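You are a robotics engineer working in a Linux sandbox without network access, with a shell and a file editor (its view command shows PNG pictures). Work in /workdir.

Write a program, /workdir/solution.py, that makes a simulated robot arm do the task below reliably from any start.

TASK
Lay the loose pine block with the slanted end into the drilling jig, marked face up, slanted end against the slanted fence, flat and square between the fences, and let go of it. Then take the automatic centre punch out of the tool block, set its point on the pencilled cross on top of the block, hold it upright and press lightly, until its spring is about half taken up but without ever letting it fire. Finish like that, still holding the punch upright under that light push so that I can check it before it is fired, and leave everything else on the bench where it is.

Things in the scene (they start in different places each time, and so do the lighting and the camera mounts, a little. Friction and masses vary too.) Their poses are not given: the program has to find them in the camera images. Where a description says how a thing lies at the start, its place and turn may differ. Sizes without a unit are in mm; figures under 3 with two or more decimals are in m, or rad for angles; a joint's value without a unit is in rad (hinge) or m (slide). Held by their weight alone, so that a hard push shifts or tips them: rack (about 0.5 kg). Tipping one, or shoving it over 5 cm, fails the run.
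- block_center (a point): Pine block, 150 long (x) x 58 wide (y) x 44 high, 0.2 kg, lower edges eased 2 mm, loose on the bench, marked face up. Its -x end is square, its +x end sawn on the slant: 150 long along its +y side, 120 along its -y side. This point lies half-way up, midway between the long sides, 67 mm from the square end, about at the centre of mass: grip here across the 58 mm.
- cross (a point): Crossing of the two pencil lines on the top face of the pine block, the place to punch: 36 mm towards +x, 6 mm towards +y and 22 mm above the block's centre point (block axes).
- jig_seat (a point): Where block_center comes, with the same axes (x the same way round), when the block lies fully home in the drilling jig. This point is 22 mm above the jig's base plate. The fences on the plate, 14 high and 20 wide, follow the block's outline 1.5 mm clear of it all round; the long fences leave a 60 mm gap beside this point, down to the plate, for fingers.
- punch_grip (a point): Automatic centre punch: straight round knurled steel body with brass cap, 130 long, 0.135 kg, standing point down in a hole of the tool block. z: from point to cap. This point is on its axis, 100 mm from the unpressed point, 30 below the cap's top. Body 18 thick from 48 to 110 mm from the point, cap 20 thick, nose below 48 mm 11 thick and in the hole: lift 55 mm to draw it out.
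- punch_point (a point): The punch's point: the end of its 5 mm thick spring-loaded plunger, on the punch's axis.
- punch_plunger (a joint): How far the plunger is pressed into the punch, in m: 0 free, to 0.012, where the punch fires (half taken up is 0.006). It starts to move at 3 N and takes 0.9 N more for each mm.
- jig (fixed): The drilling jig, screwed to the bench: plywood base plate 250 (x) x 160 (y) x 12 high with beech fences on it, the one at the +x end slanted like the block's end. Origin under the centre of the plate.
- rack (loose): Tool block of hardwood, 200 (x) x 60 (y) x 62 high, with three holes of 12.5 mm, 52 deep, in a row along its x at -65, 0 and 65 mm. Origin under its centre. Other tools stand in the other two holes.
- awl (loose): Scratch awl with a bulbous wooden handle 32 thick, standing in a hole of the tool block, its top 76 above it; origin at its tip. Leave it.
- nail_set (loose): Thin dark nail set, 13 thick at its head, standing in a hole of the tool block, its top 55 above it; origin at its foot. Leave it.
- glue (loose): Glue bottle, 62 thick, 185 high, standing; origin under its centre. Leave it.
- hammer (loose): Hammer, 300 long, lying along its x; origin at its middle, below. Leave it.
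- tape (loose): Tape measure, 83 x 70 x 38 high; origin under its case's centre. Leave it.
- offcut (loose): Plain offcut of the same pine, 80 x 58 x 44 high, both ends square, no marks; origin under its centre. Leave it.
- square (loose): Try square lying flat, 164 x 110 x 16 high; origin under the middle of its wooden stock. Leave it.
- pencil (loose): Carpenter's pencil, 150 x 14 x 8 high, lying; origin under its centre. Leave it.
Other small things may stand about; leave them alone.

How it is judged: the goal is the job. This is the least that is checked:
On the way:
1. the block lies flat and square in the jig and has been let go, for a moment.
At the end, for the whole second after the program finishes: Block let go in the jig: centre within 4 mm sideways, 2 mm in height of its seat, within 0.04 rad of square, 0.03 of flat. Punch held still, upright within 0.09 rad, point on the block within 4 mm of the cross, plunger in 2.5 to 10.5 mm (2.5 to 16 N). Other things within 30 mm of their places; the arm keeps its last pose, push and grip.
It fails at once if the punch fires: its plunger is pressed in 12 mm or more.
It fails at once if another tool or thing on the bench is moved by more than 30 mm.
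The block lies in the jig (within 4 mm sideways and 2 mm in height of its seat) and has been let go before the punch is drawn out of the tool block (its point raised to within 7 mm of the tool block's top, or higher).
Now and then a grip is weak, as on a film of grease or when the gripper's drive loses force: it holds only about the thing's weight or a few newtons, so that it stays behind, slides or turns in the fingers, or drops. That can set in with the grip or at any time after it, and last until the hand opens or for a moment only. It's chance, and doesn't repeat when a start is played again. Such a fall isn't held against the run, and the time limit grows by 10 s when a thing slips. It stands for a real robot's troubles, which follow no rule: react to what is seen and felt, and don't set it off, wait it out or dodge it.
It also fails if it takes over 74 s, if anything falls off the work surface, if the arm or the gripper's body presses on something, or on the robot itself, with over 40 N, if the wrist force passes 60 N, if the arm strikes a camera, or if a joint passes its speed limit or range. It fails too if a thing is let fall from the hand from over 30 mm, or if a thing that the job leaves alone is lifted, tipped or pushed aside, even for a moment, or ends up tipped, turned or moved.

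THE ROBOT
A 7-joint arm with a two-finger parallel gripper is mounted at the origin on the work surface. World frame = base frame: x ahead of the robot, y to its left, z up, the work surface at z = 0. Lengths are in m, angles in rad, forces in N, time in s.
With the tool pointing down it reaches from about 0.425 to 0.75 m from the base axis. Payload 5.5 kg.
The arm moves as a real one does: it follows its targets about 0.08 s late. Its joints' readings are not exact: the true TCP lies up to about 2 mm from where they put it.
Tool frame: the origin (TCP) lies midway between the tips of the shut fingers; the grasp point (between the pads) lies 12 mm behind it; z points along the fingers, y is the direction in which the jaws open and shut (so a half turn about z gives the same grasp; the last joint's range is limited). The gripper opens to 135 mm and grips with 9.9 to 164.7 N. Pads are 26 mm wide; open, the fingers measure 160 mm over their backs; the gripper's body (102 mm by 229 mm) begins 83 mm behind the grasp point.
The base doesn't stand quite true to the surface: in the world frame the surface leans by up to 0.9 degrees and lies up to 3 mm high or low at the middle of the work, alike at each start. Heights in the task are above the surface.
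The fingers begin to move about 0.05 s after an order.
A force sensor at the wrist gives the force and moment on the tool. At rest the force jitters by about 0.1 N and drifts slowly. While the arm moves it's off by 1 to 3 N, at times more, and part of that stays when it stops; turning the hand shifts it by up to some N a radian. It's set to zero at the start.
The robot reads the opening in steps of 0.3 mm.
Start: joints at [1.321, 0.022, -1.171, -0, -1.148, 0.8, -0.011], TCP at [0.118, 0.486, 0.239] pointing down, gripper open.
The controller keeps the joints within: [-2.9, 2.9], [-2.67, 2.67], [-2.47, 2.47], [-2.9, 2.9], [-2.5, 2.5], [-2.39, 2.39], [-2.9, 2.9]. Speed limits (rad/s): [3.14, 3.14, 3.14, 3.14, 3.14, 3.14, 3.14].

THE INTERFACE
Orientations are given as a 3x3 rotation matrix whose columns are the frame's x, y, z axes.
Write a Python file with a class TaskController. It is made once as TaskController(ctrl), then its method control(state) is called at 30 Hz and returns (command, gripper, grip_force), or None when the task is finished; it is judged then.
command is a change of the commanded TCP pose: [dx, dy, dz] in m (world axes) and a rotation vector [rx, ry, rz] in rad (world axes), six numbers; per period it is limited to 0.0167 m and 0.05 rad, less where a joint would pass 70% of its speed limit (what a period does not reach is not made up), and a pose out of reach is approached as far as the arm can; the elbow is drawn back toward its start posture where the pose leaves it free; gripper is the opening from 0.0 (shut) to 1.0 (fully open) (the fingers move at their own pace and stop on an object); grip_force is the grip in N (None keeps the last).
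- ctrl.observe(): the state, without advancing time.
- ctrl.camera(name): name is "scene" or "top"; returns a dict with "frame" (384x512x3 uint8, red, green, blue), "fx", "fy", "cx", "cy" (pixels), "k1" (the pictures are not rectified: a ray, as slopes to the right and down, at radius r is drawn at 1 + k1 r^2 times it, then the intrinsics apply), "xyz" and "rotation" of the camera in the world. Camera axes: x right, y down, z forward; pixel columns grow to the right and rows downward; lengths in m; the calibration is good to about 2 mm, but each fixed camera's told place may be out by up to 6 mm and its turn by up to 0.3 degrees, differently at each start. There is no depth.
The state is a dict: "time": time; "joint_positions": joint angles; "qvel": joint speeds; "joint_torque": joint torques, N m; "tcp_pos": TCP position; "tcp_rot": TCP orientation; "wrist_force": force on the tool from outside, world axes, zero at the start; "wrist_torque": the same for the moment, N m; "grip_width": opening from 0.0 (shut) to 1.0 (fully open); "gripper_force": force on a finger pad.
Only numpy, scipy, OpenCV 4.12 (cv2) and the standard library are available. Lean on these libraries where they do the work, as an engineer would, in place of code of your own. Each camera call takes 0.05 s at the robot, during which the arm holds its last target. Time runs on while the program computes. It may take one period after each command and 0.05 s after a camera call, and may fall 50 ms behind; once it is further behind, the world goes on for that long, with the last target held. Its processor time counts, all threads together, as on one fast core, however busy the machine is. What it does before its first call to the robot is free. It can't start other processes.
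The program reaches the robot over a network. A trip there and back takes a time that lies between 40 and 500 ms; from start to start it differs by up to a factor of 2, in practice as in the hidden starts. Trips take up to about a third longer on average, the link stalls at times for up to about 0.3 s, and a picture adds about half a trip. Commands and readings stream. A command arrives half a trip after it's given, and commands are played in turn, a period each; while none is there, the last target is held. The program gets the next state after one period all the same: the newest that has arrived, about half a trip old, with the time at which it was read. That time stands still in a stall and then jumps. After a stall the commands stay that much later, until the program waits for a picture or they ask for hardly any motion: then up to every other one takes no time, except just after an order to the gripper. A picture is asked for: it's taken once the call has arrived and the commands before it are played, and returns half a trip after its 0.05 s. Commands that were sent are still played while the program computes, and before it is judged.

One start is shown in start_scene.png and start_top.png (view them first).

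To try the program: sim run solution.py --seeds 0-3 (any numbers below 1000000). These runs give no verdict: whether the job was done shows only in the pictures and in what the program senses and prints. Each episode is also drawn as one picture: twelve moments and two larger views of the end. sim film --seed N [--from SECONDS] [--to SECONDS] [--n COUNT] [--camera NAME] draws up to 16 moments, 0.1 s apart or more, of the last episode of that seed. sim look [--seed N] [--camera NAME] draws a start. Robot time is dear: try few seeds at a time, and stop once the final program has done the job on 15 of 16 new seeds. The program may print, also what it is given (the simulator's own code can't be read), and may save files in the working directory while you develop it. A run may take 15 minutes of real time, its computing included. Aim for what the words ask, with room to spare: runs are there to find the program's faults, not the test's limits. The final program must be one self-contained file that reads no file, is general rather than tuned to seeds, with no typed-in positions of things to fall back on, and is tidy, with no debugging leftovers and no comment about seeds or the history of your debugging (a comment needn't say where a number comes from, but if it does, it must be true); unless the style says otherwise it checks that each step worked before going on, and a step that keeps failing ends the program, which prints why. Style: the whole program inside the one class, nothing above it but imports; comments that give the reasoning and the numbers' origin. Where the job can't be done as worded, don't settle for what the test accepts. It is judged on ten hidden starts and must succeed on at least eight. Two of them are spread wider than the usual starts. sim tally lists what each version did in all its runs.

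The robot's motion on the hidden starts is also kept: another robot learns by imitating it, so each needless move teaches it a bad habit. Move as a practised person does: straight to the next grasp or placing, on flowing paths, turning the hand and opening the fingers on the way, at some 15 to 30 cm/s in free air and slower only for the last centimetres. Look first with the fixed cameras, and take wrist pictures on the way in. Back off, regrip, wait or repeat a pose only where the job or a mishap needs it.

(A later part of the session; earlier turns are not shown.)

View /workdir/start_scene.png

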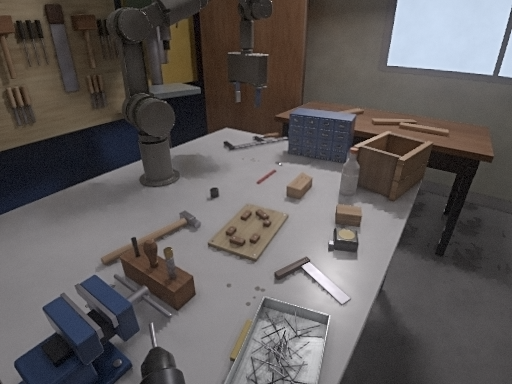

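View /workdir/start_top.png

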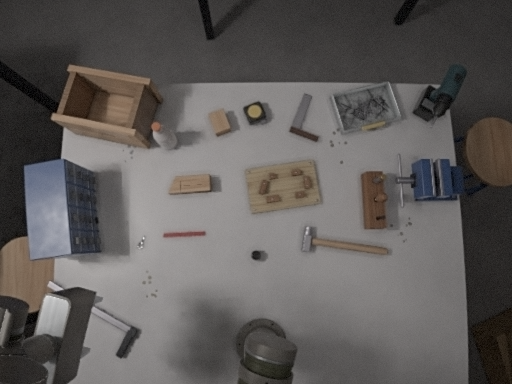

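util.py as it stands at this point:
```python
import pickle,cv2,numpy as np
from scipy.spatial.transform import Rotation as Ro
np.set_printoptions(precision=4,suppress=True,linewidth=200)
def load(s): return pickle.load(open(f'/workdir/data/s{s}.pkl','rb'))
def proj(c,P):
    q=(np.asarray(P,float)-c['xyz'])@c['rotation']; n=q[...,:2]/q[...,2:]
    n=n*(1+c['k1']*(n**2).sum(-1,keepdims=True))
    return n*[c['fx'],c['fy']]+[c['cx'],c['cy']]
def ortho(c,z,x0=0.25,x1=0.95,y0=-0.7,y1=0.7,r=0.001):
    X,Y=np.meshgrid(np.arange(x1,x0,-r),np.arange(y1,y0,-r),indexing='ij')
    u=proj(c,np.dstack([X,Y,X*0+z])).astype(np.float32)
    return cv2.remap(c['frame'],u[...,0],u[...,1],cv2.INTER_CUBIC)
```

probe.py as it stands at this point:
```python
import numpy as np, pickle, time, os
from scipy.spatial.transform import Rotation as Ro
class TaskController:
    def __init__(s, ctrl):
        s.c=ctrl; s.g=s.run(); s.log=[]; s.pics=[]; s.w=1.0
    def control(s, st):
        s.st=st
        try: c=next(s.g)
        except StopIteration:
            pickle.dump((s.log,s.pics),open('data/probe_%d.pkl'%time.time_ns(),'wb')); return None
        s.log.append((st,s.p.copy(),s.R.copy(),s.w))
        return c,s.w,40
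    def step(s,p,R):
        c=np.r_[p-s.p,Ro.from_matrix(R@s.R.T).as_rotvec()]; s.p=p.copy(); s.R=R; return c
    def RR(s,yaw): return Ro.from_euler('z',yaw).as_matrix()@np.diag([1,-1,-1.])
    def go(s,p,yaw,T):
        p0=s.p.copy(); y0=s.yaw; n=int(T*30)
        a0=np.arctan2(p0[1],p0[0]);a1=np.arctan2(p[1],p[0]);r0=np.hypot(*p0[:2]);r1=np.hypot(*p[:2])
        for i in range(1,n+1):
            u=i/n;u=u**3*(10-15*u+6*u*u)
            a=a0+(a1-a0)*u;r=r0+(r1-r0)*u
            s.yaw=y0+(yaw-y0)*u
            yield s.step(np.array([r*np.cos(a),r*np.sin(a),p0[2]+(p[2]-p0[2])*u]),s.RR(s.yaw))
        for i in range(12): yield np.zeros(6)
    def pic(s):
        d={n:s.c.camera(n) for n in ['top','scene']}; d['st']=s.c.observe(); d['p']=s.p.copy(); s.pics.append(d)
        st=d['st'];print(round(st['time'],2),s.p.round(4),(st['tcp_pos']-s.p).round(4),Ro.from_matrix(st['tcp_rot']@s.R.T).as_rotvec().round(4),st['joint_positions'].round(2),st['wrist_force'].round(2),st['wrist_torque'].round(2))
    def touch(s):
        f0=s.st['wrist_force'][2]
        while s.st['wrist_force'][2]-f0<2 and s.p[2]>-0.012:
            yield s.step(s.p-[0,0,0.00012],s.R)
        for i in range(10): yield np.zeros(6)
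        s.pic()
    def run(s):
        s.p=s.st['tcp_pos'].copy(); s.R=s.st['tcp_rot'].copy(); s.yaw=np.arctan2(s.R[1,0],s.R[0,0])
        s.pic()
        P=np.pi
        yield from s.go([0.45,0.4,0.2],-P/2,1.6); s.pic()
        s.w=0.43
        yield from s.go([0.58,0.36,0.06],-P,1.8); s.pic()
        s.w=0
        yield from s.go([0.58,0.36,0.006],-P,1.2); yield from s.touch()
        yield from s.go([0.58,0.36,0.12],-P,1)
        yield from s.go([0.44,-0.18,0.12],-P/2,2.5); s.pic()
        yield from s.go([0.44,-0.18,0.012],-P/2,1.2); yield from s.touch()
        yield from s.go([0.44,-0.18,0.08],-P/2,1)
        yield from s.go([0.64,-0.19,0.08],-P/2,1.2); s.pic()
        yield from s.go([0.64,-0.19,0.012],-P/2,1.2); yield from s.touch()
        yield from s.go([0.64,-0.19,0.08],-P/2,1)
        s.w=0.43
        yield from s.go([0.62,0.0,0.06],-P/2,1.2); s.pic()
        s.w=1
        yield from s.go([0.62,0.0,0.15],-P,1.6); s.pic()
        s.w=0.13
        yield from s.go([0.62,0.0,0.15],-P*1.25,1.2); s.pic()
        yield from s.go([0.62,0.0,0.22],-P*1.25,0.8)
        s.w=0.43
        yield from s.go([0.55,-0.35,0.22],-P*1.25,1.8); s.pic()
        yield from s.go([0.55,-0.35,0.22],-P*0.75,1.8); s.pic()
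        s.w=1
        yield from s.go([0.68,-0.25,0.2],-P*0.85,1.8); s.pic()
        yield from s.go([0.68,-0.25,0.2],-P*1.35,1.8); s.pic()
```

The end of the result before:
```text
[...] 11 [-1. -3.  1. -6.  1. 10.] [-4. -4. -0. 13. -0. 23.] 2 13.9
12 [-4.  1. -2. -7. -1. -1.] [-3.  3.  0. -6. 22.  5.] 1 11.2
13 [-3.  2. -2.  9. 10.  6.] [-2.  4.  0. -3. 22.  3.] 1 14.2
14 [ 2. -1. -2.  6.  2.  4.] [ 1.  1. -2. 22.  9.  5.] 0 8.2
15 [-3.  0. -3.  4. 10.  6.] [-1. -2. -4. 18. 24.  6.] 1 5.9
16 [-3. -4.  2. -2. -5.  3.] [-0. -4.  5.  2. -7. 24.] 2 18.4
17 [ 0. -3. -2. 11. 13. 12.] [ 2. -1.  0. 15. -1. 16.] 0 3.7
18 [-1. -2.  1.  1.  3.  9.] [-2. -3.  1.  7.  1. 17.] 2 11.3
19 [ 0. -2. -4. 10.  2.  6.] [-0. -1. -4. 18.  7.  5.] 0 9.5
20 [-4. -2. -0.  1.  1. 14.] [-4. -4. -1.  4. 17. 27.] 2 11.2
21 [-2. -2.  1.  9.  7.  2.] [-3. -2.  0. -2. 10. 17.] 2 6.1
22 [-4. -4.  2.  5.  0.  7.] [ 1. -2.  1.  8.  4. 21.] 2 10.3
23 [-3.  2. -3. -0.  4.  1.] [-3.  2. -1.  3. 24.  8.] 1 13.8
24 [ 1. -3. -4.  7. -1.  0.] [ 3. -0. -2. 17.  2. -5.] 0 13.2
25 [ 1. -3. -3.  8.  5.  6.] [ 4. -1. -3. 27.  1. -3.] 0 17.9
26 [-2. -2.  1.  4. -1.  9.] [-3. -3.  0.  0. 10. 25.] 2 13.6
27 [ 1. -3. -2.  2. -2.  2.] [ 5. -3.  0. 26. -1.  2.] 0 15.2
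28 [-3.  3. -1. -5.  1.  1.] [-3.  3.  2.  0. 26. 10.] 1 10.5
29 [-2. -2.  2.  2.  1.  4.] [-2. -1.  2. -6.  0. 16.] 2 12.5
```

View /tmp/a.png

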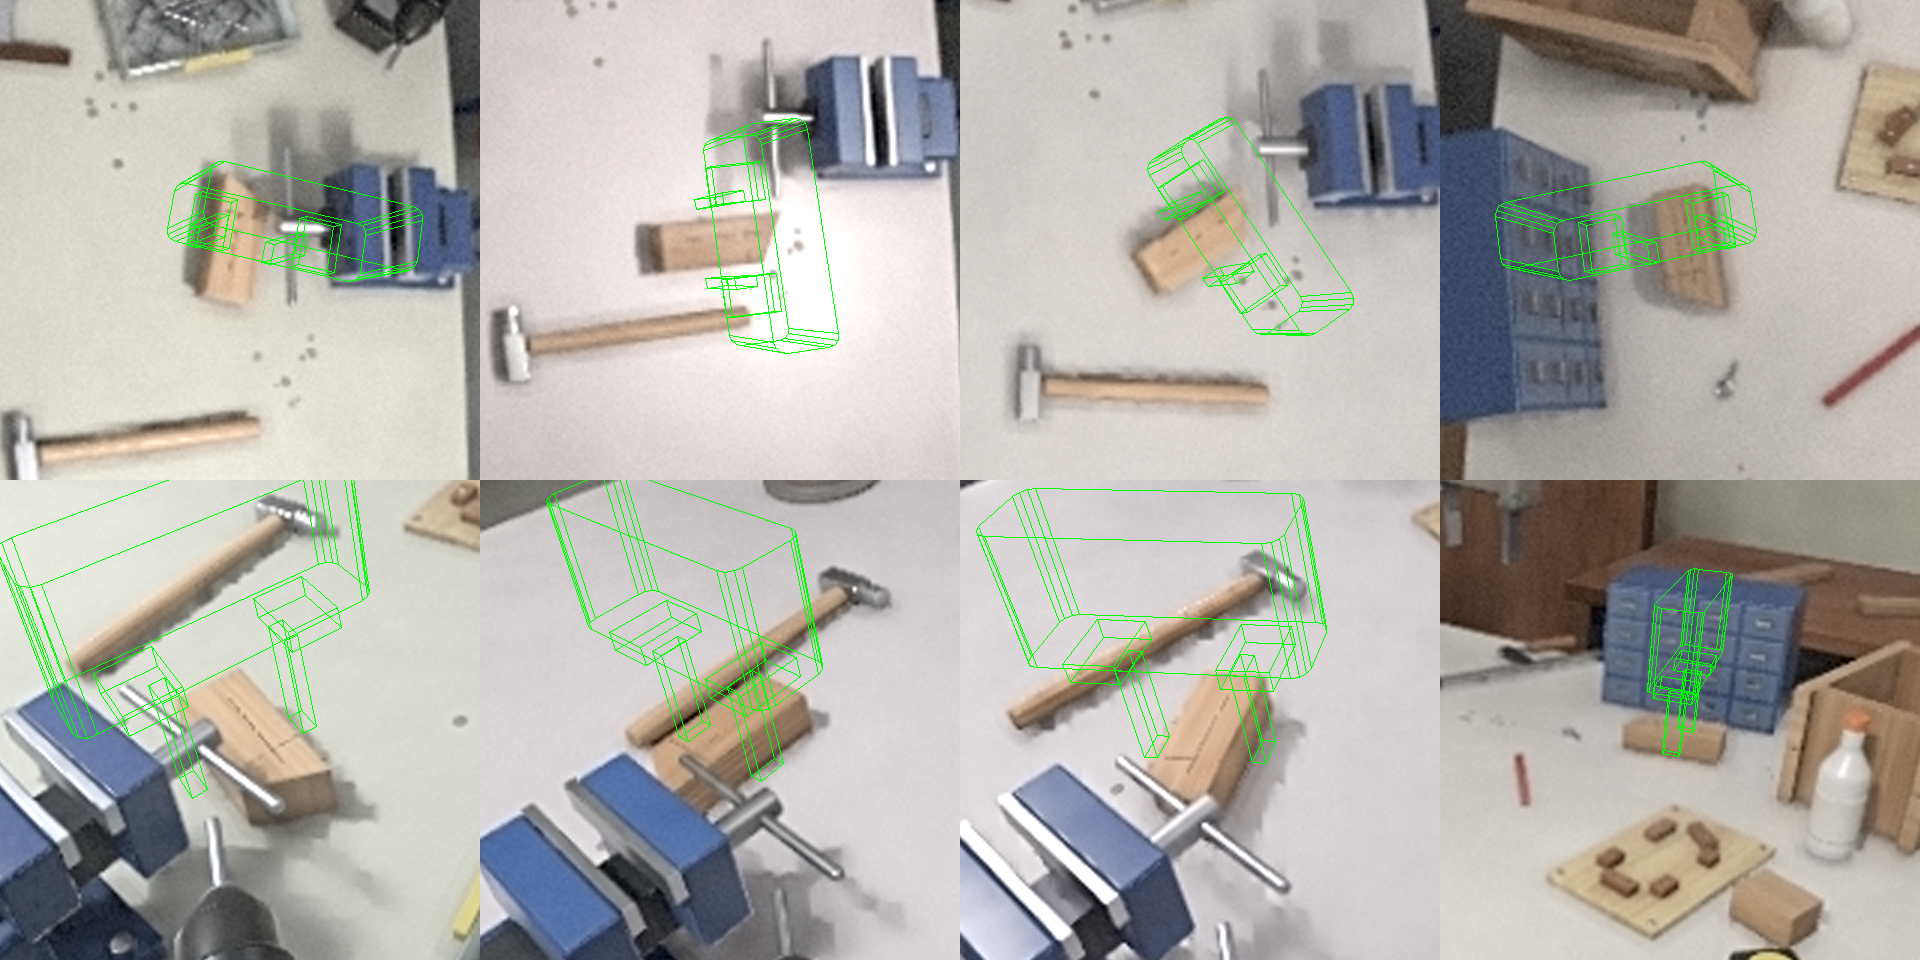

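```bash
cd /workdir; cat > solution.py <<'E'
import cv2
import numpy as np
from scipy.ndimage import gaussian_filter1d
from scipy.spatial.transform import Rotation


class TaskController:
    class GiveUp(Exception):
        pass

    RATE = 30
    OPENING = 0.135
    BLOCK_OUTLINE = [(-67, -29), (53, -29), (83, 29), (-67, 29)]
    CROSS = (0.036, 0.006, 0.044)
    HOLES = (-0.065, 0.0, 0.065)
    SEAT = (-0.008, 0.0, 0.012)
    BENCH_POINT, BENCH_LEAN = (0.55, 0.0, 0.0048), (-0.0136, -0.0084, 0.0)
    SPEED, CLIMB, TURN = 0.27, 0.18, 1.35
    GRIP_HEIGHT = 0.016

    def __init__(self, ctrl):
        self.ctrl = ctrl
        cv2.setNumThreads(1)
        self.est, self.prior, self.sightings, self.ties, self.lens = {}, {}, {}, {}, {}
        self.opening, self.grip, self.looks = self.OPENING, 50.0, 0
        self.down = self.frame(turn=(np.pi, 0, 0))
        self.plate = [self.prism(self.box(250, 160), 0, 12)]
        self.block = [self.prism(self.BLOCK_OUTLINE, 0, 44)]
        self.rack = [self.prism(self.box(200, 60), 0, 62)]
        self.tools = [self.prism(self.disc(30, 1e3 * x), 62, 140) for x in self.HOLES]
        self.punch = [self.prism(self.disc(11), 14, 48), self.prism(self.disc(18), 48, 110),
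                      self.prism(self.disc(20), 110, 130)]
        self.script = self.job()

    def control(self, state):
        self.state = state
        try:
            return next(self.script), self.opening / self.OPENING, self.grip
        except StopIteration:
            return None
        except self.GiveUp as why:
            print("Stopped:", why)
            return None

    def note(self, *a):
        pass

    # ---------------------------------------------------------------- geometry

    @staticmethod
    def frame(at=(0, 0, 0), turn=(0, 0, 0)):
        T = np.eye(4)
        T[:3, :3], T[:3, 3] = cv2.Rodrigues(np.array(turn, float))[0], at
        return T

    @staticmethod
    def apply(T, points):
        return np.asarray(points) @ T[:3, :3].T + T[:3, 3]

    @staticmethod
    def difference(A, B):
        D = np.linalg.inv(A) @ B
        return np.r_[D[:3, 3], Rotation.from_matrix(D[:3, :3]).as_rotvec()]

    @staticmethod
    def box(length, width, x=0, y=0):
        return np.array([(-1, -1), (1, -1), (1, 1), (-1, 1)]) * (length, width) / 2 + (x, y)

    @staticmethod
    def disc(diameter, x=0):
        a = np.arange(16) * np.pi / 8
        return np.c_[np.cos(a), np.sin(a)] * diameter / 2 + (x, 0)

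    @staticmethod
    def prism(outline, bottom, top):
        outline = np.asarray(outline) / 1e3
        n = len(outline)
        i, j = np.arange(n), (np.arange(n) + 1) % n
        low, high = (np.c_[outline, np.full(n, z / 1e3)] for z in (bottom, top))
        sides = np.cross(low[j] - low, (0, 0, 1))
        normals = np.vstack([sides / np.linalg.norm(sides, axis=1)[:, None], (0, 0, 1), (0, 0, -1)])
        return dict(normals=normals, offsets=(normals * np.vstack([low, high[0], low[0]])).sum(1),
                    starts=np.vstack([high, low, low[j]]), ends=np.vstack([high[j], low[j], high[j]]),
                    faces=np.c_[np.tile(i, 3), np.r_[np.full(n, n), np.full(n, n + 1), j]],
                    centre=(low + high).mean(0) / 2)

    def hand_shape(self):
        half = 1e3 * self.width() / 2
        angles = np.linspace(0, np.pi / 2, 4)
        outline = [corner + 12 * np.array([np.cos(a), np.sin(a)])
                   for k, corner in enumerate(self.box(43, 203)) for a in np.pi * (1 + k / 2) + angles]
        seen = [self.prism(outline, -237, -116)]
        seen += [self.prism(self.box(25, 11.6, 0, s * (half + 7)), -97, -2) for s in (-1, 1)]
        rest = [self.prism(self.box(56, 42, 0, s * (half + 21)), -116, -97) for s in (-1, 1)]
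        rest += [self.prism(self.box(36, 30, -51), -150, -95), self.prism(self.box(8, 8, -38, 18), -240, -125),
                 self.prism(self.disc(60), -400, -237)]
        return seen, rest

    # --------------------------------------------------------------- estimator

    def declare(self, name, T, spread):
        self.est[name], self.prior[name] = T.copy(), (T.copy(), np.maximum(spread, 1e-6))

    def forget(self, name):
        self.sightings = {k: m for k, m in self.sightings.items() if name not in self.names(m["chain"])}
        self.ties = {k: m for k, m in self.ties.items() if name not in self.names(m[0] + m[1])}

    @staticmethod
    def names(chain):
        return [link for link in chain if isinstance(link, str)]

    def pose(self, *chain):
        T = np.eye(4)
        for link in chain:
            T = T @ (self.est[link] if isinstance(link, str) else link)
        return T

    def solve(self, free=None, scale=0.4):
        free = free or list(self.est)
        slot = {name: slice(6 * i, 6 * i + 6) for i, name in enumerate(free)}

        def jacobian(chain, points, gradient):
            J, F = np.zeros((len(points), 6 * len(free))), np.eye(4)
            for link in chain:
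                F = F @ self.pose(link)
                if isinstance(link, str) and link in slot:
                    J[:, slot[link]] = np.c_[gradient @ F[:3, :3], np.cross(points - F[:3, 3], gradient) @ F[:3, :3]]
            return J

        for _ in range(3):
            weight = np.concatenate([self.prior[name][1] for name in free]) ** -2
            H = np.diag(weight)
            g = -weight * np.concatenate([self.difference(self.prior[name][0], self.est[name]) for name in free])
            for m in self.sightings.values():
                points = self.apply(self.pose(*m["chain"]), m["points"])
                across, gradient = self.across(m["camera"], points, m["normals"])
                m["miss"] = m["found"] - across
                J = jacobian(m["chain"], points, gradient) - jacobian([m["camera"]], points, gradient)
                w = m["weight"] / (1 + (m["miss"] / scale) ** 2)
                H += J.T @ (J * w[:, None])
                g += J.T @ (w * m["miss"])
            for one, other, points, directions, spread in self.ties.values():
                a, b = self.apply(self.pose(*one), points), self.apply(self.pose(*other), points)
                J = (jacobian(one, a, directions) - jacobian(other, b, directions)) / spread
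                H += J.T @ J
                g += J.T @ ((b - a) * directions).sum(1) / spread
            step = np.linalg.solve(H, g)
            for name in free:
                self.est[name] = self.est[name] @ self.frame(*step[slot[name]].reshape(2, 3))

    # ------------------------------------------------------------------ vision

    def picture(self, camera):
        shot = self.ctrl.camera(camera)
        self.state = self.ctrl.observe()
        if camera not in self.est:
            told = np.eye(4)
            told[:3, :3], told[:3, 3] = shot["rotation"], shot["xyz"]
            self.declare(camera, told, [0.003] * 6)
            self.lens[camera] = (shot["fx"], shot["fy"]), (shot["cx"], shot["cy"]), shot["k1"]
        rgb = shot["frame"].astype(np.float32)
        luma, warmth = cv2.cvtColor(rgb, cv2.COLOR_RGB2GRAY), rgb[..., 0] - rgb[..., 2]
        bench = self.project(camera, np.mgrid[0.25:0.75:0.02, -0.45:0.45:0.02, 0:1].reshape(3, -1).T)[None]
        warmth -= np.median(self.sample(warmth / (luma + 1), bench)) * luma
        return dict(camera=camera, rgb=rgb, white=np.median(self.sample(luma, bench)), image=np.dstack([luma, warmth]))

    @staticmethod
    def sample(image, pixels, how=cv2.INTER_LINEAR):
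        return cv2.remap(image, pixels.astype(np.float32), None, how, borderMode=cv2.BORDER_REPLICATE)

    def project(self, camera, points):
        T, (focal, centre, k1) = self.est[camera], self.lens[camera]
        ray = (np.asarray(points) - T[:3, 3]) @ T[:3, :3]
        slope = ray[..., :2] / ray[..., 2:]
        return slope * (1 + k1 * (slope ** 2).sum(-1, keepdims=True)) * focal + centre

    def across(self, camera, points, normals):
        d = (self.project(camera, points[:, None] + 1e-5 * np.eye(4, 3, -1)) * normals[:, None]).sum(2)
        return d[:, 0], (d[:, 1:] - d[:, :1]) / 1e-5

    def hidden(self, camera, points, things):
        covered = np.zeros(len(points), bool)
        for chain, solids in things:
            back = np.linalg.inv(self.pose(*chain))
            local, eye = self.apply(back, points), self.apply(back, self.est[camera][:3, 3])
            for solid in solids:
                a, b = (p @ solid["normals"].T - solid["offsets"] + 2e-4 for p in (local, eye))
                t = a / (a - b + 1e-12)
                covered |= np.where(a > b, t, 0).max(1).clip(0) < np.where(a <= b, t, 1).min(1).clip(max=1)
        return covered

    def edges(self, camera, chain, solids, others, creases):
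        T, eye = self.pose(*chain), self.est[camera]
        rows = [np.zeros((0, 7))]
        for solid in solids:
            facing = solid["normals"] @ self.apply(np.linalg.inv(T), eye[:3, 3]) > solid["offsets"]
            shown = facing[solid["faces"]].sum(1)
            starts, ends, centre = (self.project(camera, self.apply(T, solid[k])) for k in ("starts", "ends", "centre"))
            for e in np.flatnonzero((shown == 1) | (shown == 2) & creases):
                run = ends[e] - starts[e]
                length = np.hypot(*run)
                n = int((length - 2) / 4)
                if n > 0:
                    normal = np.array([run[1], -run[0]]) / length
                    normal *= np.copysign(1, normal @ (starts[e] - centre))
                    t = 0.5 + (np.arange(n) - (n - 1) / 2) * 4 / length
                    points = solid["starts"][e] + t[:, None] * (solid["ends"][e] - solid["starts"][e])
                    rows.append(np.c_[points, np.tile([*normal, min(1, 2 / n), shown[e] - 1], (n, 1))])
        rows = np.vstack(rows)
        points = self.apply(T, rows[:, :3])
        pixel = np.linalg.norm(points - eye[:3, 3], axis=1)[:, None] / self.lens[camera][0][0]
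        covered = self.hidden(camera, points, [(chain, solids)])
        for k in (-2, 0, 2):
            covered |= self.hidden(camera, points + k * pixel * (rows[:, 3:5] @ eye[:3, :2].T), others)
        rows = rows[~covered]
        return rows[:, :3], rows[:, 3:5], rows[:, 5], rows[:, 6] > 0

    def contrast(self, view, pixels, normals, reach, wood):
        t = np.arange(-reach - 4, reach + 4.1, 0.25)
        line = pixels[:, None] + t[:, None] * normals[:, None]
        along = (normals[:, ::-1] * (1, -1))[:, None]
        profile = np.mean([self.sample(view["image"], line + k * along, cv2.INTER_CUBIC)
                           for k in (-1.5, -0.5, 0.5, 1.5)], 0)
        light, warm = (4 * gaussian_filter1d(profile[..., c], s, order=1)[:, 16:-16] for c, s in ((0, 2), (1, 6)))
        return t[16:-16], np.where(wood[:, None], -3 * warm.clip(max=0), np.hypot(light, 2 * warm))

    def sight(self, view, key, chain, solids, others, reach, creases=False, wood=False):
        camera = view["camera"]
        points, normals, weight, crease = self.edges(camera, chain, solids, others, creases)
        self.sightings.pop(key, None)
        if len(points) < 3:
            return 0.0
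        T = self.pose(*chain)
        world = self.apply(T, points)
        across, gradient = self.across(camera, world, normals)
        t, g = self.contrast(view, self.project(camera, world), normals, reach, wood & ~crease)
        peaks = (g[:, 1:-1] >= g[:, :-2]) & (g[:, 1:-1] > g[:, 2:])
        merit = peaks * g[:, 1:-1] * np.exp(-0.5 * (t[1:-1] / reach) ** 2)
        best = merit.argmax(1) + 1
        a, b, c = (g[np.arange(len(g)), best + k] for k in (-1, 0, 1))
        offset = t[best] + np.clip((a - c) / (2 * (a - 2 * b + c) - 1e-9), -0.5, 0.5) / 4
        ok = merit.max(1) > 5
        if wood:
            side = abs(gradient @ T[:3, 2]) * 2 * solids[0]["centre"][2]
            ok &= ~crease | (side > 2.5)
            weight = weight * np.where((points[:, 2] < 1e-3) & (side > 2.5), 0.3, 1)
        self.sightings[key] = dict(camera=camera, chain=chain, points=points[ok], normals=normals[ok],
                                   found=(across + offset)[ok], weight=weight[ok] / 0.2 ** 2)
        return np.mean(ok & (abs(offset) < 0.8))

    def search(self, view, outline, height, turn, taken=()):
        cell = 0.004
        grid = np.mgrid[0.1:0.92:cell, -0.72:0.72:cell].transpose(1, 2, 0)
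        luma, warmth = cv2.split(view["image"])
        wood = np.clip(warmth / (cv2.GaussianBlur(luma, None, 1.2) + 5) / 0.14 - 0.3, 0, 1)
        footprint = np.min([self.sample(wood, self.project(view["camera"], self.apply(
            self.est["bench"], np.dstack([grid, np.full(grid.shape[:2], z)])))) for z in (0, height)], 0)
        allowed = abs(np.linalg.norm(grid, axis=2) - 0.57) < 0.26
        for name, radius in taken:
            allowed &= np.linalg.norm(grid - self.est[name][:2, 3], axis=2) > radius
        outline = np.asarray(outline) / 1e3 / cell
        half = int(np.linalg.norm(outline, axis=1).max()) + 6
        best = (-1, None)
        for yaw in np.arange(0, turn, np.radians(7.5)):
            inside = np.zeros((2 * half + 1,) * 2, np.uint8)
            corners = outline @ self.frame(turn=(0, 0, yaw))[:2, :2].T
            cv2.fillConvexPoly(inside, np.int32(np.round(16 * (corners[:, ::-1] + half))), 1, shift=4)
            ring = cv2.dilate(inside, cv2.getStructuringElement(cv2.MORPH_ELLIPSE, (11, 11))) - inside
            score = cv2.filter2D(footprint, -1, np.float32(inside / inside.sum() - ring / ring.sum())) * allowed
            at = np.unravel_index(score.argmax(), score.shape)
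            if score[at] > best[0]:
                best = score[at], self.frame((*grid[at], 0), (0, 0, yaw))
        return best

    def standing(self, *but):
        things = dict(jig=self.plate, rack=self.rack + self.tools, block=self.block)
        return [(["bench", name], solids) for name, solids in things.items() if name not in but]

    def hand_link(self):
        self.looks += 1
        name = "hand%d" % self.looks
        self.declare(name, np.eye(4), [0.0006] * 3 + [0.002] * 3)
        return [self.tcp(), name]

    def sight_hand(self, view, hand, others, reaches=(2.5, 1.5)):
        seen, rest = self.hand_shape()
        for reach in reaches:
            support = self.sight(view, hand[1], hand, seen, others + [(hand, rest)], reach)
            self.solve(scale=reach / 4)
        self.note("hand", support)
        return [(hand, seen + rest)]

    def survey(self):
        self.declare("bench", self.frame(self.BENCH_POINT, self.BENCH_LEAN) @ self.frame((-0.55, 0, 0)),
                     [0, 0, 0.001, 0.001, 0.001, 0])
        top, scene = self.picture("top"), self.picture("scene")
        loose = [0.02, 0.02, 0, 0, 0, 0.2]
        for name, outline, height, turn, taken in (
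                ("jig", self.box(250, 160), 0.012, np.pi, ()),
                ("rack", self.box(200, 60), 0.062, np.pi, [("jig", 0.1)]),
                ("block", self.BLOCK_OUTLINE, 0.044, 2 * np.pi, [("jig", 0.1), ("rack", 0.06)])):
            score, T = self.search(top, outline, height, turn, taken)
            if score < 0.62:
                raise self.GiveUp("cannot find the %s" % name)
            self.declare(name, T, loose)
        things = dict(jig=self.plate, rack=self.rack, block=self.block)
        for view, reach, free in ((top, 4, list(things)), (top, 2, list(things)), (scene, 6, ["scene"]),
                                  (scene, 3, None), (scene, 1.5, None), (top, 1.5, None)):
            for name, solids in things.items():
                others = self.standing(name) + [(["bench", "rack"], self.tools)]
                self.sight(view, (view["camera"], name), ["bench", name], solids, others, reach, reach < 2, True)
            self.solve(free, reach / 4)
        self.sight_hand(scene, self.hand_link(), [], (4, 2, 1.5))
        self.orient_jig(top)
        self.hole = self.find_punch(top, scene)
        self.first = scene

    def colour(self, view, chain, points):
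        pixels = self.project(view["camera"], self.apply(self.pose(*chain), points))
        return self.sample(view["rgb"], pixels[None])[0].mean(0) / view["white"]

    def orient_jig(self, top):
        fences = np.array([(0.048, 0.0405, 0.026), (0.055, 0.0405, 0.026), (0.073, 0.010, 0.026),
                           (0.056, -0.016, 0.026), (-0.086, -0.016, 0.026), (-0.086, 0.016, 0.026)])
        one, other = (self.colour(top, ["bench", "jig"], fences * (s, s, 1))[1] for s in (1, -1))
        self.note("jig way", one, other)
        self.seat = self.frame(turn=(0, 0, 0 if one < other else np.pi)) @ self.frame(self.SEAT)

    def find_punch(self, top, scene):
        scores = []
        for x in self.HOLES:
            cap, body = ([(x, 0, z) for z in zs] for zs in ((0.126, 0.132, 0.138), (0.08, 0.09, 0.1)))
            brass = sum(self.colour(view, ["bench", "rack"], cap) @ (-0.5, 1, -0.5) for view in (top, scene))
            scores.append(brass + 0.3 * self.colour(scene, ["bench", "rack"], body) @ (-0.6, 0, 1))
        self.note("punch", np.round(scores, 3))
        return self.HOLES[int(np.argmax(scores))]

    # ------------------------------------------------------------------ motion

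    def tcp(self):
        T = np.eye(4)
        T[:3, :3], T[:3, 3] = self.state["tcp_rot"], self.state["tcp_pos"]
        return T

    def width(self):
        return self.state["grip_width"] * self.OPENING

    def send(self, T):
        turn = Rotation.from_matrix(T[:3, :3] @ self.target[:3, :3].T).as_rotvec()
        command = np.r_[T[:3, 3] - self.target[:3, 3], turn]
        self.target = T
        return command

    def hold(self, periods):
        for _ in range(periods):
            yield np.zeros(6)

    def settle(self):
        for _ in range(30):
            if np.linalg.norm(self.difference(self.target, self.tcp())[:3]) < 0.002 and abs(self.state["qvel"]).max() < 0.03:
                break
            yield np.zeros(6)

    def stroke(self, seconds, blend=10):
        speed = np.convolve(np.ones(max(1, int(np.ceil(seconds * self.RATE)))), np.hanning(blend + 2)[1:-1])
        return np.cumsum(speed) / speed.sum()

    @staticmethod
    def wrist(T):
        out = T[:2, 3]
        return np.arctan2(-T[:2, 1] @ out, T[0, 1] * out[1] * -1 + T[1, 1] * out[0]) if False else \
            (np.arctan2(out[1], out[0]) - np.arctan2(T[1, 1], T[0, 1]) + np.pi / 2 + np.pi) % (2 * np.pi) - np.pi

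    def sweep(self, start, goal):
        azimuth = np.arctan2(goal[1, 3], goal[0, 3]) - np.arctan2(start[1, 3], start[0, 3])
        return azimuth - (self.wrist(goal) - self.wrist(start))

    def travel(self, goal, leave, arrive, cruise, hang=0.0):
        back = np.linalg.inv(self.est["bench"])
        start, goal = back @ self.target, back @ goal
        a, b, yaw = start[:2, 3], goal[:2, 3], self.sweep(start, goal)
        middle = (a + b) / 2
        bow = middle * max(0, min(0.45, np.hypot(*a), np.hypot(*b)) / np.hypot(*middle) - 1)
        tilt = Rotation.from_matrix((self.frame(turn=(0, 0, -yaw)) @ goal @ np.linalg.inv(start))[:3, :3]).as_rotvec()
        length = np.hypot(np.hypot(*(b - a)), 3 * np.hypot(*bow))
        u = self.stroke(max(length / self.SPEED, np.hypot(yaw, np.linalg.norm(tilt)) / self.TURN), 12)
        xy = a + u[:, None] * (b - a) + (4 * u * (1 - u))[:, None] * bow
        way = length + 0.1 * abs(yaw)
        floor = np.minimum(cruise, np.minimum(leave + 0.8 * u * way, arrive + 0.8 * (1 - u) * way))
        if hang is not None:
            local = self.apply(np.linalg.inv(self.est["rack"]), np.c_[xy, 0 * u])
            near = np.hypot((abs(local[:, 0]) - 0.065).clip(0), local[:, 1]) < 0.09
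            floor = np.maximum(floor, near * (0.155 + hang))
        floor[(u * way < 0.001) | ((1 - u) * way < 0.001)] = -1
        z0, z1 = start[2, 3], goal[2, 3]
        peak = max(z0, z1, floor.max())
        up = z0 + (peak - z0) * self.stroke((peak - z0) / self.CLIMB)
        down = (peak - z1) * self.stroke((peak - z1) / self.CLIMB)

        def at(series, steps, before):
            return np.where(steps < 0, before, series[steps.clip(0, len(series) - 1)])

        steps = np.arange(len(u))
        wait = next(k for k in range(len(up) + 1) if (at(up, steps + k, z0) >= floor - 1e-6).all())
        earliest = max(0, wait + len(u) - len(down))
        sink = next(k for k in range(earliest, wait + len(u) + 1)
                    if (at(up, steps + wait, z0) - at(down, steps + wait - k, 0) >= floor - 1e-6).all())
        steps = np.arange(max(len(up), wait + len(u), sink + len(down)))
        for s, z in zip(at(u, steps - wait, 0), at(up, steps, z0) - at(down, steps - sink, 0)):
            T = self.frame(turn=(0, 0, s * yaw)) @ self.frame(turn=s * tilt) @ start
            T[:3, 3] = *(a + s * (b - a) + 4 * s * (1 - s) * bow), z
            yield self.send(self.est["bench"] @ T)

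    def glide(self, goal, speed, blend=6):
        start, move = self.target, self.difference(self.target, goal)
        for s in self.stroke(max(np.linalg.norm(move[:3]) / speed, np.linalg.norm(move[3:]) / 0.8), blend):
            yield self.send(start @ self.frame(s * move[:3], s * move[3:]))

    def raised(self, T, height):
        return self.frame(height * self.est["bench"][:3, 2]) @ T

    def level(self, T):
        return self.apply(np.linalg.inv(self.est["bench"]), T[:3, 3])[2]

    def close_on(self, thickness):
        self.opening = 0.0
        for _ in range(40):
            yield np.zeros(6)
            if self.state["gripper_force"] > 5 and self.width() < thickness + 0.002 or self.width() < thickness - 0.004:
                break
        yield from self.hold(1)
        self.note("closed", self.width(), self.state["gripper_force"], self.state["wrist_force"])

    def let_go(self, opening):
        held, self.opening = self.width(), opening
        for _ in range(40):
            if self.width() > held + 0.004:
                break
            yield np.zeros(6)

    def feel_down(self, depth, limit, rest, speed=0.014):
        up, start = self.est["bench"][:3, 2], self.level(self.target)
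        sag = self.level(self.tcp()) - start
        while self.level(self.tcp()) > start - depth:
            if (self.state["wrist_force"] - rest) @ up > limit:
                return True
            room = self.level(self.target) + sag - self.level(self.tcp()) + 0.0025
            yield self.send(self.raised(self.target, -np.clip(room, 0, speed / self.RATE)))
        return False

    # --------------------------------------------------------------------- job

    def job(self):
        self.survey()
        self.target = self.tcp()
        yield from self.pick_block()
        yield from self.place_block()
        yield from self.pick_punch()
        yield from self.press_punch()

    def pick_block(self):
        grips = [self.frame((0, 0, self.GRIP_HEIGHT), (0, 0, a)) @ self.down for a in (0, np.pi)]
        lying, home = self.pose("bench", "block"), self.pose("bench", "jig", self.seat)

        def effort(grip):
            pick, place = lying @ grip, home @ grip
            beyond = max(abs(self.wrist(pick)), abs(self.wrist(place))) > 2.7
            return 100 * beyond + abs(self.sweep(self.target, pick)) + abs(self.sweep(pick, place))

        grip = min(grips, key=effort)
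        self.opening = 0.082
        yield from self.travel(lying @ grip, 0, 0.06, 0.13)
        yield from self.settle()
        yield from self.close_on(0.058)
        view, hand = self.picture("scene"), self.hand_link()
        self.sight_hand(view, hand, self.standing())
        self.declare("held", np.linalg.inv(grip), [0.01, 0.0002, 0.005, 0.003, 0.02, 0.003])
        axes = lying[:3, :3].T
        self.ties["pick"] = (hand + ["held"], ["bench", "block"], np.array([(0, 0, 0), (-0.06, 0, 0), (0.06, 0, 0)]),
                             axes[[0, 2, 2]], np.array([0.0007, 0.0004, 0.0004]).mean())
        self.solve()
        self.note("held", self.difference(self.prior["held"][0], self.est["held"]), self.difference(lying, self.pose("bench", "block")))

    def place_block(self):
        def seated(*error):
            return self.pose("bench", "jig", self.seat) @ np.linalg.inv(self.pose(*error, "held"))

        hover = 0.022
        yield from self.travel(self.raised(seated(), hover), self.GRIP_HEIGHT + 0.035, self.GRIP_HEIGHT + 0.042,
                               self.GRIP_HEIGHT + 0.056, 0.016)
        yield from self.settle()
        before = seated()
        view, hand = self.picture("scene"), self.hand_link()
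        fingers = self.sight_hand(view, hand, self.standing("block") + [(hand + ["held"], self.block)])
        self.note("after hand", self.difference(before, seated(hand[1])))
        for reach in (2, 1.2):
            support = self.sight(view, "carried", hand + ["held"], self.block, fingers + self.standing("block"), reach, True)
            self.solve(scale=reach / 4)
        self.note("after block", self.difference(before, seated(hand[1])), support)
        rest = self.state["wrist_force"]
        lag = self.target @ np.linalg.inv(self.tcp())
        yield from self.glide(lag @ self.raised(seated(hand[1]), 0.018), 0.03, 4)
        touched = yield from self.feel_down(0.024, 4, rest)
        self.note("touch", touched, self.difference(seated(hand[1]), self.tcp()), self.state["wrist_force"] - rest)
        yield from self.glide(lag @ self.raised(self.tcp(), 0.0), 0.03, 2)
        yield from self.hold(4)
        yield from self.after_touch(seated(hand[1]), rest)
        yield from self.let_go(0.078)
        view, last = self.picture("scene"), self.hand_link()
        self.declare("placed", np.eye(4), [0.002, 0.002, 0, 0, 0, 0.02])
        self.home = ["bench", "jig", self.seat, "placed"]
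        axes = self.pose(*self.home)[:3, :3].T
        self.ties["place"] = ([last[0], hand[1], "held"], self.home, np.array([(0, 0, 0), (-0.06, 0, 0), (0.06, 0, 0), (0, 0, 0)]),
                              axes[[0, 1, 1, 2]], 0.0004)
        self.solve()
        self.note("placed", self.difference(np.eye(4), self.est["placed"]))

    def after_touch(self, T, rest):
        yield from ()

    def pick_punch(self):
        point = self.pose("bench", "rack", self.frame((self.hole, 0, 0.010)))
        goal = self.target.copy()
        goal[:3, 3] = self.raised(point, 0.088)[:3, 3]
        for i, command in enumerate(self.travel(goal, 0.068, 0.152, 0.16, None)):
            if self.level(self.tcp()) > 0.065:
                self.opening = 0.045
            yield command
        yield from self.settle()
        self.note("at punch", self.state["wrist_force"])
        yield from self.close_on(0.020)
        view, hand = self.picture("scene"), self.hand_link()
        self.sight_hand(view, hand, self.standing("block"))
        point = self.pose("bench", "rack", self.frame((self.hole, 0, 0.010)))
        local = self.apply(np.linalg.inv(self.pose(*hand)), point[:3, 3])
        self.note("punch in hand", local)
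        self.declare("tool", self.frame((local[0], 0, local[2])) @ self.down, [0.0015, 0.0003, 0.001, 0.003, 0.02, 0])

    def press_punch(self):
        def over(*error):
            cross = self.pose(*self.home, self.frame(self.CROSS))
            T = self.est["bench"] @ self.frame(turn=(0, 0, yaw))
            T[:3, 3] = cross[:3, 3]
            return T @ np.linalg.inv(self.pose(*error, "tool"))

        ray = self.pose(*self.home)[:3, 3] - self.est["scene"][:3, 3]
        options = []
        for yaw in np.arctan2(ray[1], ray[0]) + np.array([-0.5, 0.5]) * np.pi:
            options.append((100 * (abs(self.wrist(over())) > 2.7) + abs(self.sweep(self.target, over())), yaw))
        yaw = min(options)[1]
        yield from self.travel(self.raised(over(), 0.012), 0.098 + 0.062, 0.088 + 0.07, 0.088 + 0.085, None)
        yield from self.settle()
        before = over()
        view, hand = self.picture("scene"), self.hand_link()
        fingers = self.sight_hand(view, hand, self.standing("block"))
        self.note("after hand", self.difference(before, over(hand[1])))
        for reach in (2, 1.2):
            support = self.sight(view, "punch", hand + ["tool"], self.punch, fingers, reach)
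            self.solve(scale=reach / 4)
        self.note("after punch", self.difference(before, over(hand[1])), support)
        rest = self.state["wrist_force"]
        lag = self.target @ np.linalg.inv(self.tcp())
        yield from self.glide(lag @ self.raised(over(hand[1]), 0.004), 0.03, 4)
        touched = yield from self.feel_down(0.015, 2, rest)
        self.note("touch", touched, self.difference(over(hand[1]), self.tcp()), self.state["wrist_force"] - rest)
        yield from self.glide(lag @ self.raised(self.tcp(), -0.006), 0.014, 4)
        yield from self.hold(20)
        self.note("end", self.difference(over(hand[1]), self.tcp()), self.state["wrist_force"] - rest)
        self.picture("scene")
E
cat > mkdev.py <<'E'
import sys
s=open('solution.py').read().replace('class TaskController:','class Base:')
s+='''

import pickle,time,atexit
np.set_printoptions(precision=2,suppress=True,linewidth=200)
class Spy:
    def __init__(s,c,o): s.c=c;s.o=o
    def observe(s): return s.c.observe()
    def camera(s,n):
        d=s.c.camera(n); s.o.pics.append((n,d,s.c.observe(),len(s.o.log))); return d
class TaskController(Base):
    def __init__(s,c):
        s.pics=[];s.log=[];s.fn='data/run_%d.pkl'%time.time_ns();print(s.fn); Base.__init__(s,Spy(c,s))
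    def note(s,*a):
        print('%.2f'%s.state['time'],*[x*1e3 if isinstance(x,np.ndarray) and x.shape==(6,) else round(float(x),4) if isinstance(x,(float,np.floating)) else x for x in a])
    def control(s,st):
        r=Base.control(s,st); s.log.append((st,s.target.copy() if hasattr(s,'target') else None,s.opening,s.grip))
        if r is None: pickle.dump((s.log,s.pics,s.est),open(s.fn,'wb'))
        return r
'''
for f in sys.argv[1:]: s+=open(f).read()
open('dev.py','w').write(s)
E
cat > x_probe.py <<'E'
    def after_touch(s,T,rest):
        # ground truth: feel the four fences with the block lifted 3 mm
        yield from s.glide(s.raised(s.target,0.003),0.02,3); yield from s.hold(8)
        T0=s.target.copy(); home=s.pose('bench','jig',s.seat); out=[]
        for ax in (1,0):
            p=[]
            for sg in (1,-1):
                d=home[:3,ax]*sg; f0=s.state['wrist_force']
                for i in range(70):
                    if (f0-s.state['wrist_force'])@d>2.5: break
                    yield s.send(s.frame(d*0.00012)@s.target)
                p.append((s.tcp()[:3,3]-T[:3,3])@home[:3,ax])
                yield from s.glide(T0,0.02,3); yield from s.hold(8)
            out+=p
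            if ax==1:
                T0=s.frame(home[:3,1]*(np.mean(p)-(s.tcp()[:3,3]-T[:3,3])@home[:3,1]))@T0; yield from s.glide(T0,0.02,3); yield from s.hold(8)
        o=np.array(out)*1e3; print('TRUTH seat minus estimate x %.2f y %.2f, play x %.2f y %.2f'%(o[2:].mean(),o[:2].mean(),o[2]-o[3],o[0]-o[1]))
        yield from s.glide(s.raised(T0,-0.003),0.02,3); yield from s.hold(6)
E
cat > off.py <<'E'
from util import *
import importlib,solution,time
class Fake:
    def __init__(s,d): s.d=d
    def camera(s,n): return s.d[n]
    def observe(s): return s.d['st']
def start(sd,verbose=False):
    c=solution.TaskController(Fake(load(sd))); c.state=c.ctrl.observe()
    if verbose: c.note=lambda *a:print(*[round(float(x),2) if isinstance(x,(float,np.floating)) else x for x in a],end=' | ')
    c.survey(); return c
if __name__=='__main__':
  for sd in range(30):
    t=time.process_time(); c=start(sd,True); print(sd,round(time.process_time()-t,2),round(c.wrist(c.tcp()),2),(c.difference(c.prior['scene'][0],c.est['scene'])*1e3).round(1),[float(np.median(abs(m['miss'])).round(2)) for m in c.sightings.values()])
E
OMP_NUM_THREADS=1 python3 off.py
```

```text
hand 0.87 | jig way 0.61 0.76 | punch [-0.05   0.098 -0.003] | 0 0.52 0.0 [-0.3 -1.3 -0.1 -2.5 -2.2  1.7] [0.28, 0.31, 0.16, 0.16, 0.21, 0.15, 0.29]
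hand 0.97 | jig way 0.59 0.61 | punch [ 0.068 -0.088 -0.017] | 1 0.5 0.0 [ 1.6 -5.4 -1.4 -0.6 -2.8  2.3] [0.13, 0.25, 0.17, 0.13, 0.29, 0.22, 0.16]
hand 0.92 | jig way 0.53 0.67 | punch [ 0.085 -0.076 -0.035] | 2 0.47 0.0 [-1.9 -3.6 -1.4 -2.2  0.1 -0.4] [0.16, 0.15, 0.15, 0.16, 0.22, 0.13, 0.28]
hand 0.95 | jig way 0.6 0.73 | punch [-0.045 -0.001  0.095] | 3 0.49 0.0 [-0.4 -5.4 -5.3  0.6 -0.7  1.4] [0.12, 0.19, 0.13, 0.18, 0.23, 0.14, 0.14]
hand 0.95 | jig way 0.71 0.8 | punch [-0.006  0.103 -0.065] | 4 0.46 0.0 [ 0.2 -2.7  0.5 -3.   1.3  2.8] [0.23, 0.26, 0.31, 0.24, 0.24, 0.25, 0.23]
hand 0.74 | jig way 0.59 0.75 | punch [-0.046 -0.024  0.11 ] | 5 0.46 -0.0 [-0.2 -3.6 -2.8  1.1 -0.2  3.1] [0.14, 0.21, 0.17, 0.14, 0.28, 0.14, 0.31]
hand 0.95 | jig way 0.62 0.66 | punch [-0.002 -0.057  0.075] | 6 0.47 0.0 [-0.1 -1.8 -0.1  1.5  0.4  2.5] [0.16, 0.2, 0.08, 0.19, 0.35, 0.29, 0.27]
hand 0.82 | jig way 0.66 0.79 | punch [ 0.125 -0.057 -0.011] | 7 0.5 0.0 [-0.6 -1.4 -0.8  2.9 -3.9  1.5] [0.12, 0.11, 0.26, 0.17, 0.6, 0.19, 0.33]
hand 0.97 | jig way 0.68 0.69 | punch [ 0.031  0.101 -0.033] | 8 0.46 0.0 [-2.5 -5.5 -1.7  4.2 -2.4  0.4] [0.19, 0.75, 0.15, 0.24, 0.2, 0.2, 0.24]
hand 0.97 | jig way 0.68 0.79 | punch [-0.059  0.083  0.002] | 9 0.48 0.0 [ 1.3 -2.1 -1.6 -3.5 -0.5  2.2] [0.21, 0.24, 0.31, 0.13, 0.39, 0.16, 0.19]
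hand 0.97 | jig way 0.56 0.63 | punch [ 0.121 -0.008 -0.037] | 10 0.46 0.0 [-1.5 -1.6 -2.4 -0.4 -5.   3.6] [0.29, 0.17, 0.24, 0.09, 0.64, 0.23, 0.19]
hand 0.92 | jig way 0.59 0.71 | punch [-0.021 -0.069  0.074] | 11 0.51 0.0 [ 2.7 -3.6 -1.   1.2  1.7  2. ] [0.27, 0.37, 0.16, 0.22, 0.32, 0.2, 0.18]
hand 0.95 | jig way 0.53 0.66 | punch [-0.091  0.103 -0.008] | 12 0.5 0.0 [-0.3 -6.8 -2.9  3.6 -2.5  2.6] [0.3, 0.55, 0.36, 0.1, 0.23, 0.12, 0.22]
hand 0.82 | jig way 0.68 0.78 | punch [-0.056  0.116 -0.016] | 13 0.51 0.0 [ 1.8 -1.9 -5.5  2.  -1.2  0.2] [0.27, 0.41, 0.06, 0.11, 0.19, 0.24, 0.44]
hand 0.95 | jig way 0.57 0.67 | punch [ 0.086  0.016 -0.032] | 14 0.49 0.0 [ 2.3 -4.6 -1.7 -3.5 -1.5  3. ] [0.37, 0.3, 0.38, 0.2, 0.31, 0.29, 0.2]
hand 0.97 | jig way 0.64 0.73 | punch [-0.001  0.056 -0.051] | 15 0.53 0.0 [-0.6 -5.6 -1.9 -2.6 -1.9  1.3] [0.29, 0.49, 0.19, 0.08, 0.21, 0.15, 0.21]
hand 0.95 | jig way 0.6 0.6 | punch [-0.031 -0.101  0.139] | 16 0.53 0.0 [-3.2 -6.7 -3.7 -1.8 -3.6  3. ] [0.25, 0.29, 0.28, 0.09, 0.12, 0.28, 0.24]
hand 0.95 | jig way 0.59 0.7 | punch [ 0.062 -0.048  0.031] | 17 0.51 0.0 [-0.1 -2.9 -2.5  5.4 -1.4  3.6] [0.17, 0.34, 0.2, 0.07, 0.4, 0.48, 0.25]
hand 0.92 | jig way 0.53 0.61 | punch [-0.024 -0.052  0.065] | 18 0.56 0.0 [-2.4 -6.4 -3.4 -0.5 -3.7  2. ] [0.35, 0.63, 0.17, 0.08, 0.21, 0.44, 0.21]
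hand 0.97 | jig way 0.67 0.8 | punch [ 0.053 -0.026 -0.062] | 19 0.53 0.0 [ 1.5 -1.6  0.7 -0.4 -0.2 -0.2] [0.37, 0.66, 0.34, 0.13, 0.2, 0.1, 0.23]
hand 0.97 | jig way 0.61 0.68 | punch [-0.063 -0.005  0.068] | 20 0.53 -0.0 [-0.8 -3.5 -1.6  2.2 -1.8  1.9] [0.27, 0.6, 0.15, 0.17, 0.25, 0.15, 0.21]
hand 0.9 | jig way 0.76 0.86 | punch [-0.07 -0.02  0.06] | 21 0.52 0.0 [ 0.9 -0.4  0.6  1.7 -2.3  4.5] [0.14, 0.36, 0.25, 0.31, 0.19, 0.19, 0.24]
hand 0.87 | jig way 0.68 0.8 | punch [-0.003 -0.063  0.091] | 22 0.5 0.0 [-0.8 -3.9 -4.5 -1.1 -1.6  0.3] [0.15, 0.43, 0.24, 0.14, 0.24, 0.31, 0.14]
hand 0.92 | jig way 0.7 0.85 | punch [-0.051  0.116 -0.015] | 23 0.5 0.0 [-2.  -1.9 -2.5  0.2 -0.8  0.6] [0.17, 0.37, 0.2, 0.16, 0.44, 0.09, 0.2]
hand 0.97 | jig way 0.67 0.79 | punch [ 0.079 -0.028 -0.074] | 24 0.55 0.0 [ 0.3 -6.3 -2.1  2.9 -0.3 -0.7] [0.2, 0.16, 0.14, 0.15, 0.26, 0.38, 0.27]
hand 0.97 | jig way 0.76 0.8 | punch [-0.076 -0.037  0.135] | 25 0.54 0.0 [ 0.9 -5.3 -3.2  1.1 -1.1 -2.2] [0.31, 0.4, 0.35, 0.12, 0.23, 0.23, 0.16]
hand 0.97 | jig way 0.69 0.71 | punch [-0.047 -0.015  0.088] | 26 0.53 0.0 [-3.3 -6.  -2.4 -0.6 -0.8  4.7] [0.15, 0.49, 0.18, 0.08, 0.22, 0.2, 0.17]
hand 0.92 | jig way 0.65 0.72 | punch [ 0.135 -0.074 -0.015] | 27 0.55 0.0 [-0.1 -2.3 -3.8  3.4 -4.1  3.3] [0.19, 0.2, 0.1, 0.11, 0.53, 0.1, 0.26]
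hand 0.97 | jig way 0.62 0.77 | punch [-0.064  0.14   0.033] | 28 0.53 0.0 [-1.1 -4.6 -2.5 -1.3 -4.   0.1] [0.19, 0.15, 0.13, 0.17, 0.17, 0.3, 0.22]
hand 0.95 | jig way 0.63 0.75 | punch [-0.064 -0.031  0.084] | 29 0.54 0.0 [-0.6 -4.1 -0.7  1.8 -4.1 -0.8] [0.43, 0.22, 0.14, 0.15, 0.24, 0.49, 0.19]
```

```bash
cd /workdir; python3 mkdev.py x_probe.py; sim run dev.py --seeds 3
```

```text
seed 3: ran (23.03 s, 0.5 s of it while the program computed)
  peaks (forces smoothed over 0.04 s; joint_speed as a share of its limit): {'wrist_N': 31.23, 'joint_speed': 0.45}
  printed:
    data/run_1799218368516957148.pkl
    0.23 hand 0.9487
    0.23 jig way 0.599 0.7286
    0.23 punch [-0.04 -0.    0.09]
    3.45 closed 0.0578 49.9848 [-0.49  0.06 -1.91]
    3.59 hand 0.8571
    3.59 held [-0.01  0.   -0.75 -0.    1.54  0.  ] [-0.   -1.38  0.08 -0.2   0.01  1.14]
    6.12 hand 0.9508
    6.12 after hand [-0.05 -0.11  0.69  0.54 -0.38 -0.25]
    6.12 after block [-1.09 -2.26  1.06  1.62 -0.62 -3.44] 0.8182
    7.85 touch True [-0.62 -0.18 -1.05  0.38 -0.66 -0.62] [-1.97  1.6  14.69]
    TRUTH seat minus estimate x 0.73 y -0.35, play x -0.27 y 0.30
    13.37 placed [ 1.12 -1.32  0.    0.   -0.    2.18]
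    16.10 at punch [-0.43  0.14 -1.61]
    16.47 closed 0.0178 49.9976 [-0.29  0.26  0.75]
    16.63 hand 0.9459
    16.63 punch in hand [0.   0.   0.09]
    19.27 hand 0.7027
    19.27 after hand [-0.13 -0.24  0.46  0.33  0.04  0.01]
    19.27 after punch [-1.43 -0.42  0.3   0.24  8.67  0.09] 0.75
    20.45 touch True [-0.42  0.09  4.45  1.02 -0.04 -0.53] [-0.09 -0.16  2.63]
    21.56 end [-0.87 -0.01 10.59  1.49 -1.07 -0.24] [-0.78  0.22  7.46]
seed 3 drawn, picture: /workdir/pics/film_33_3.png
1 run
```

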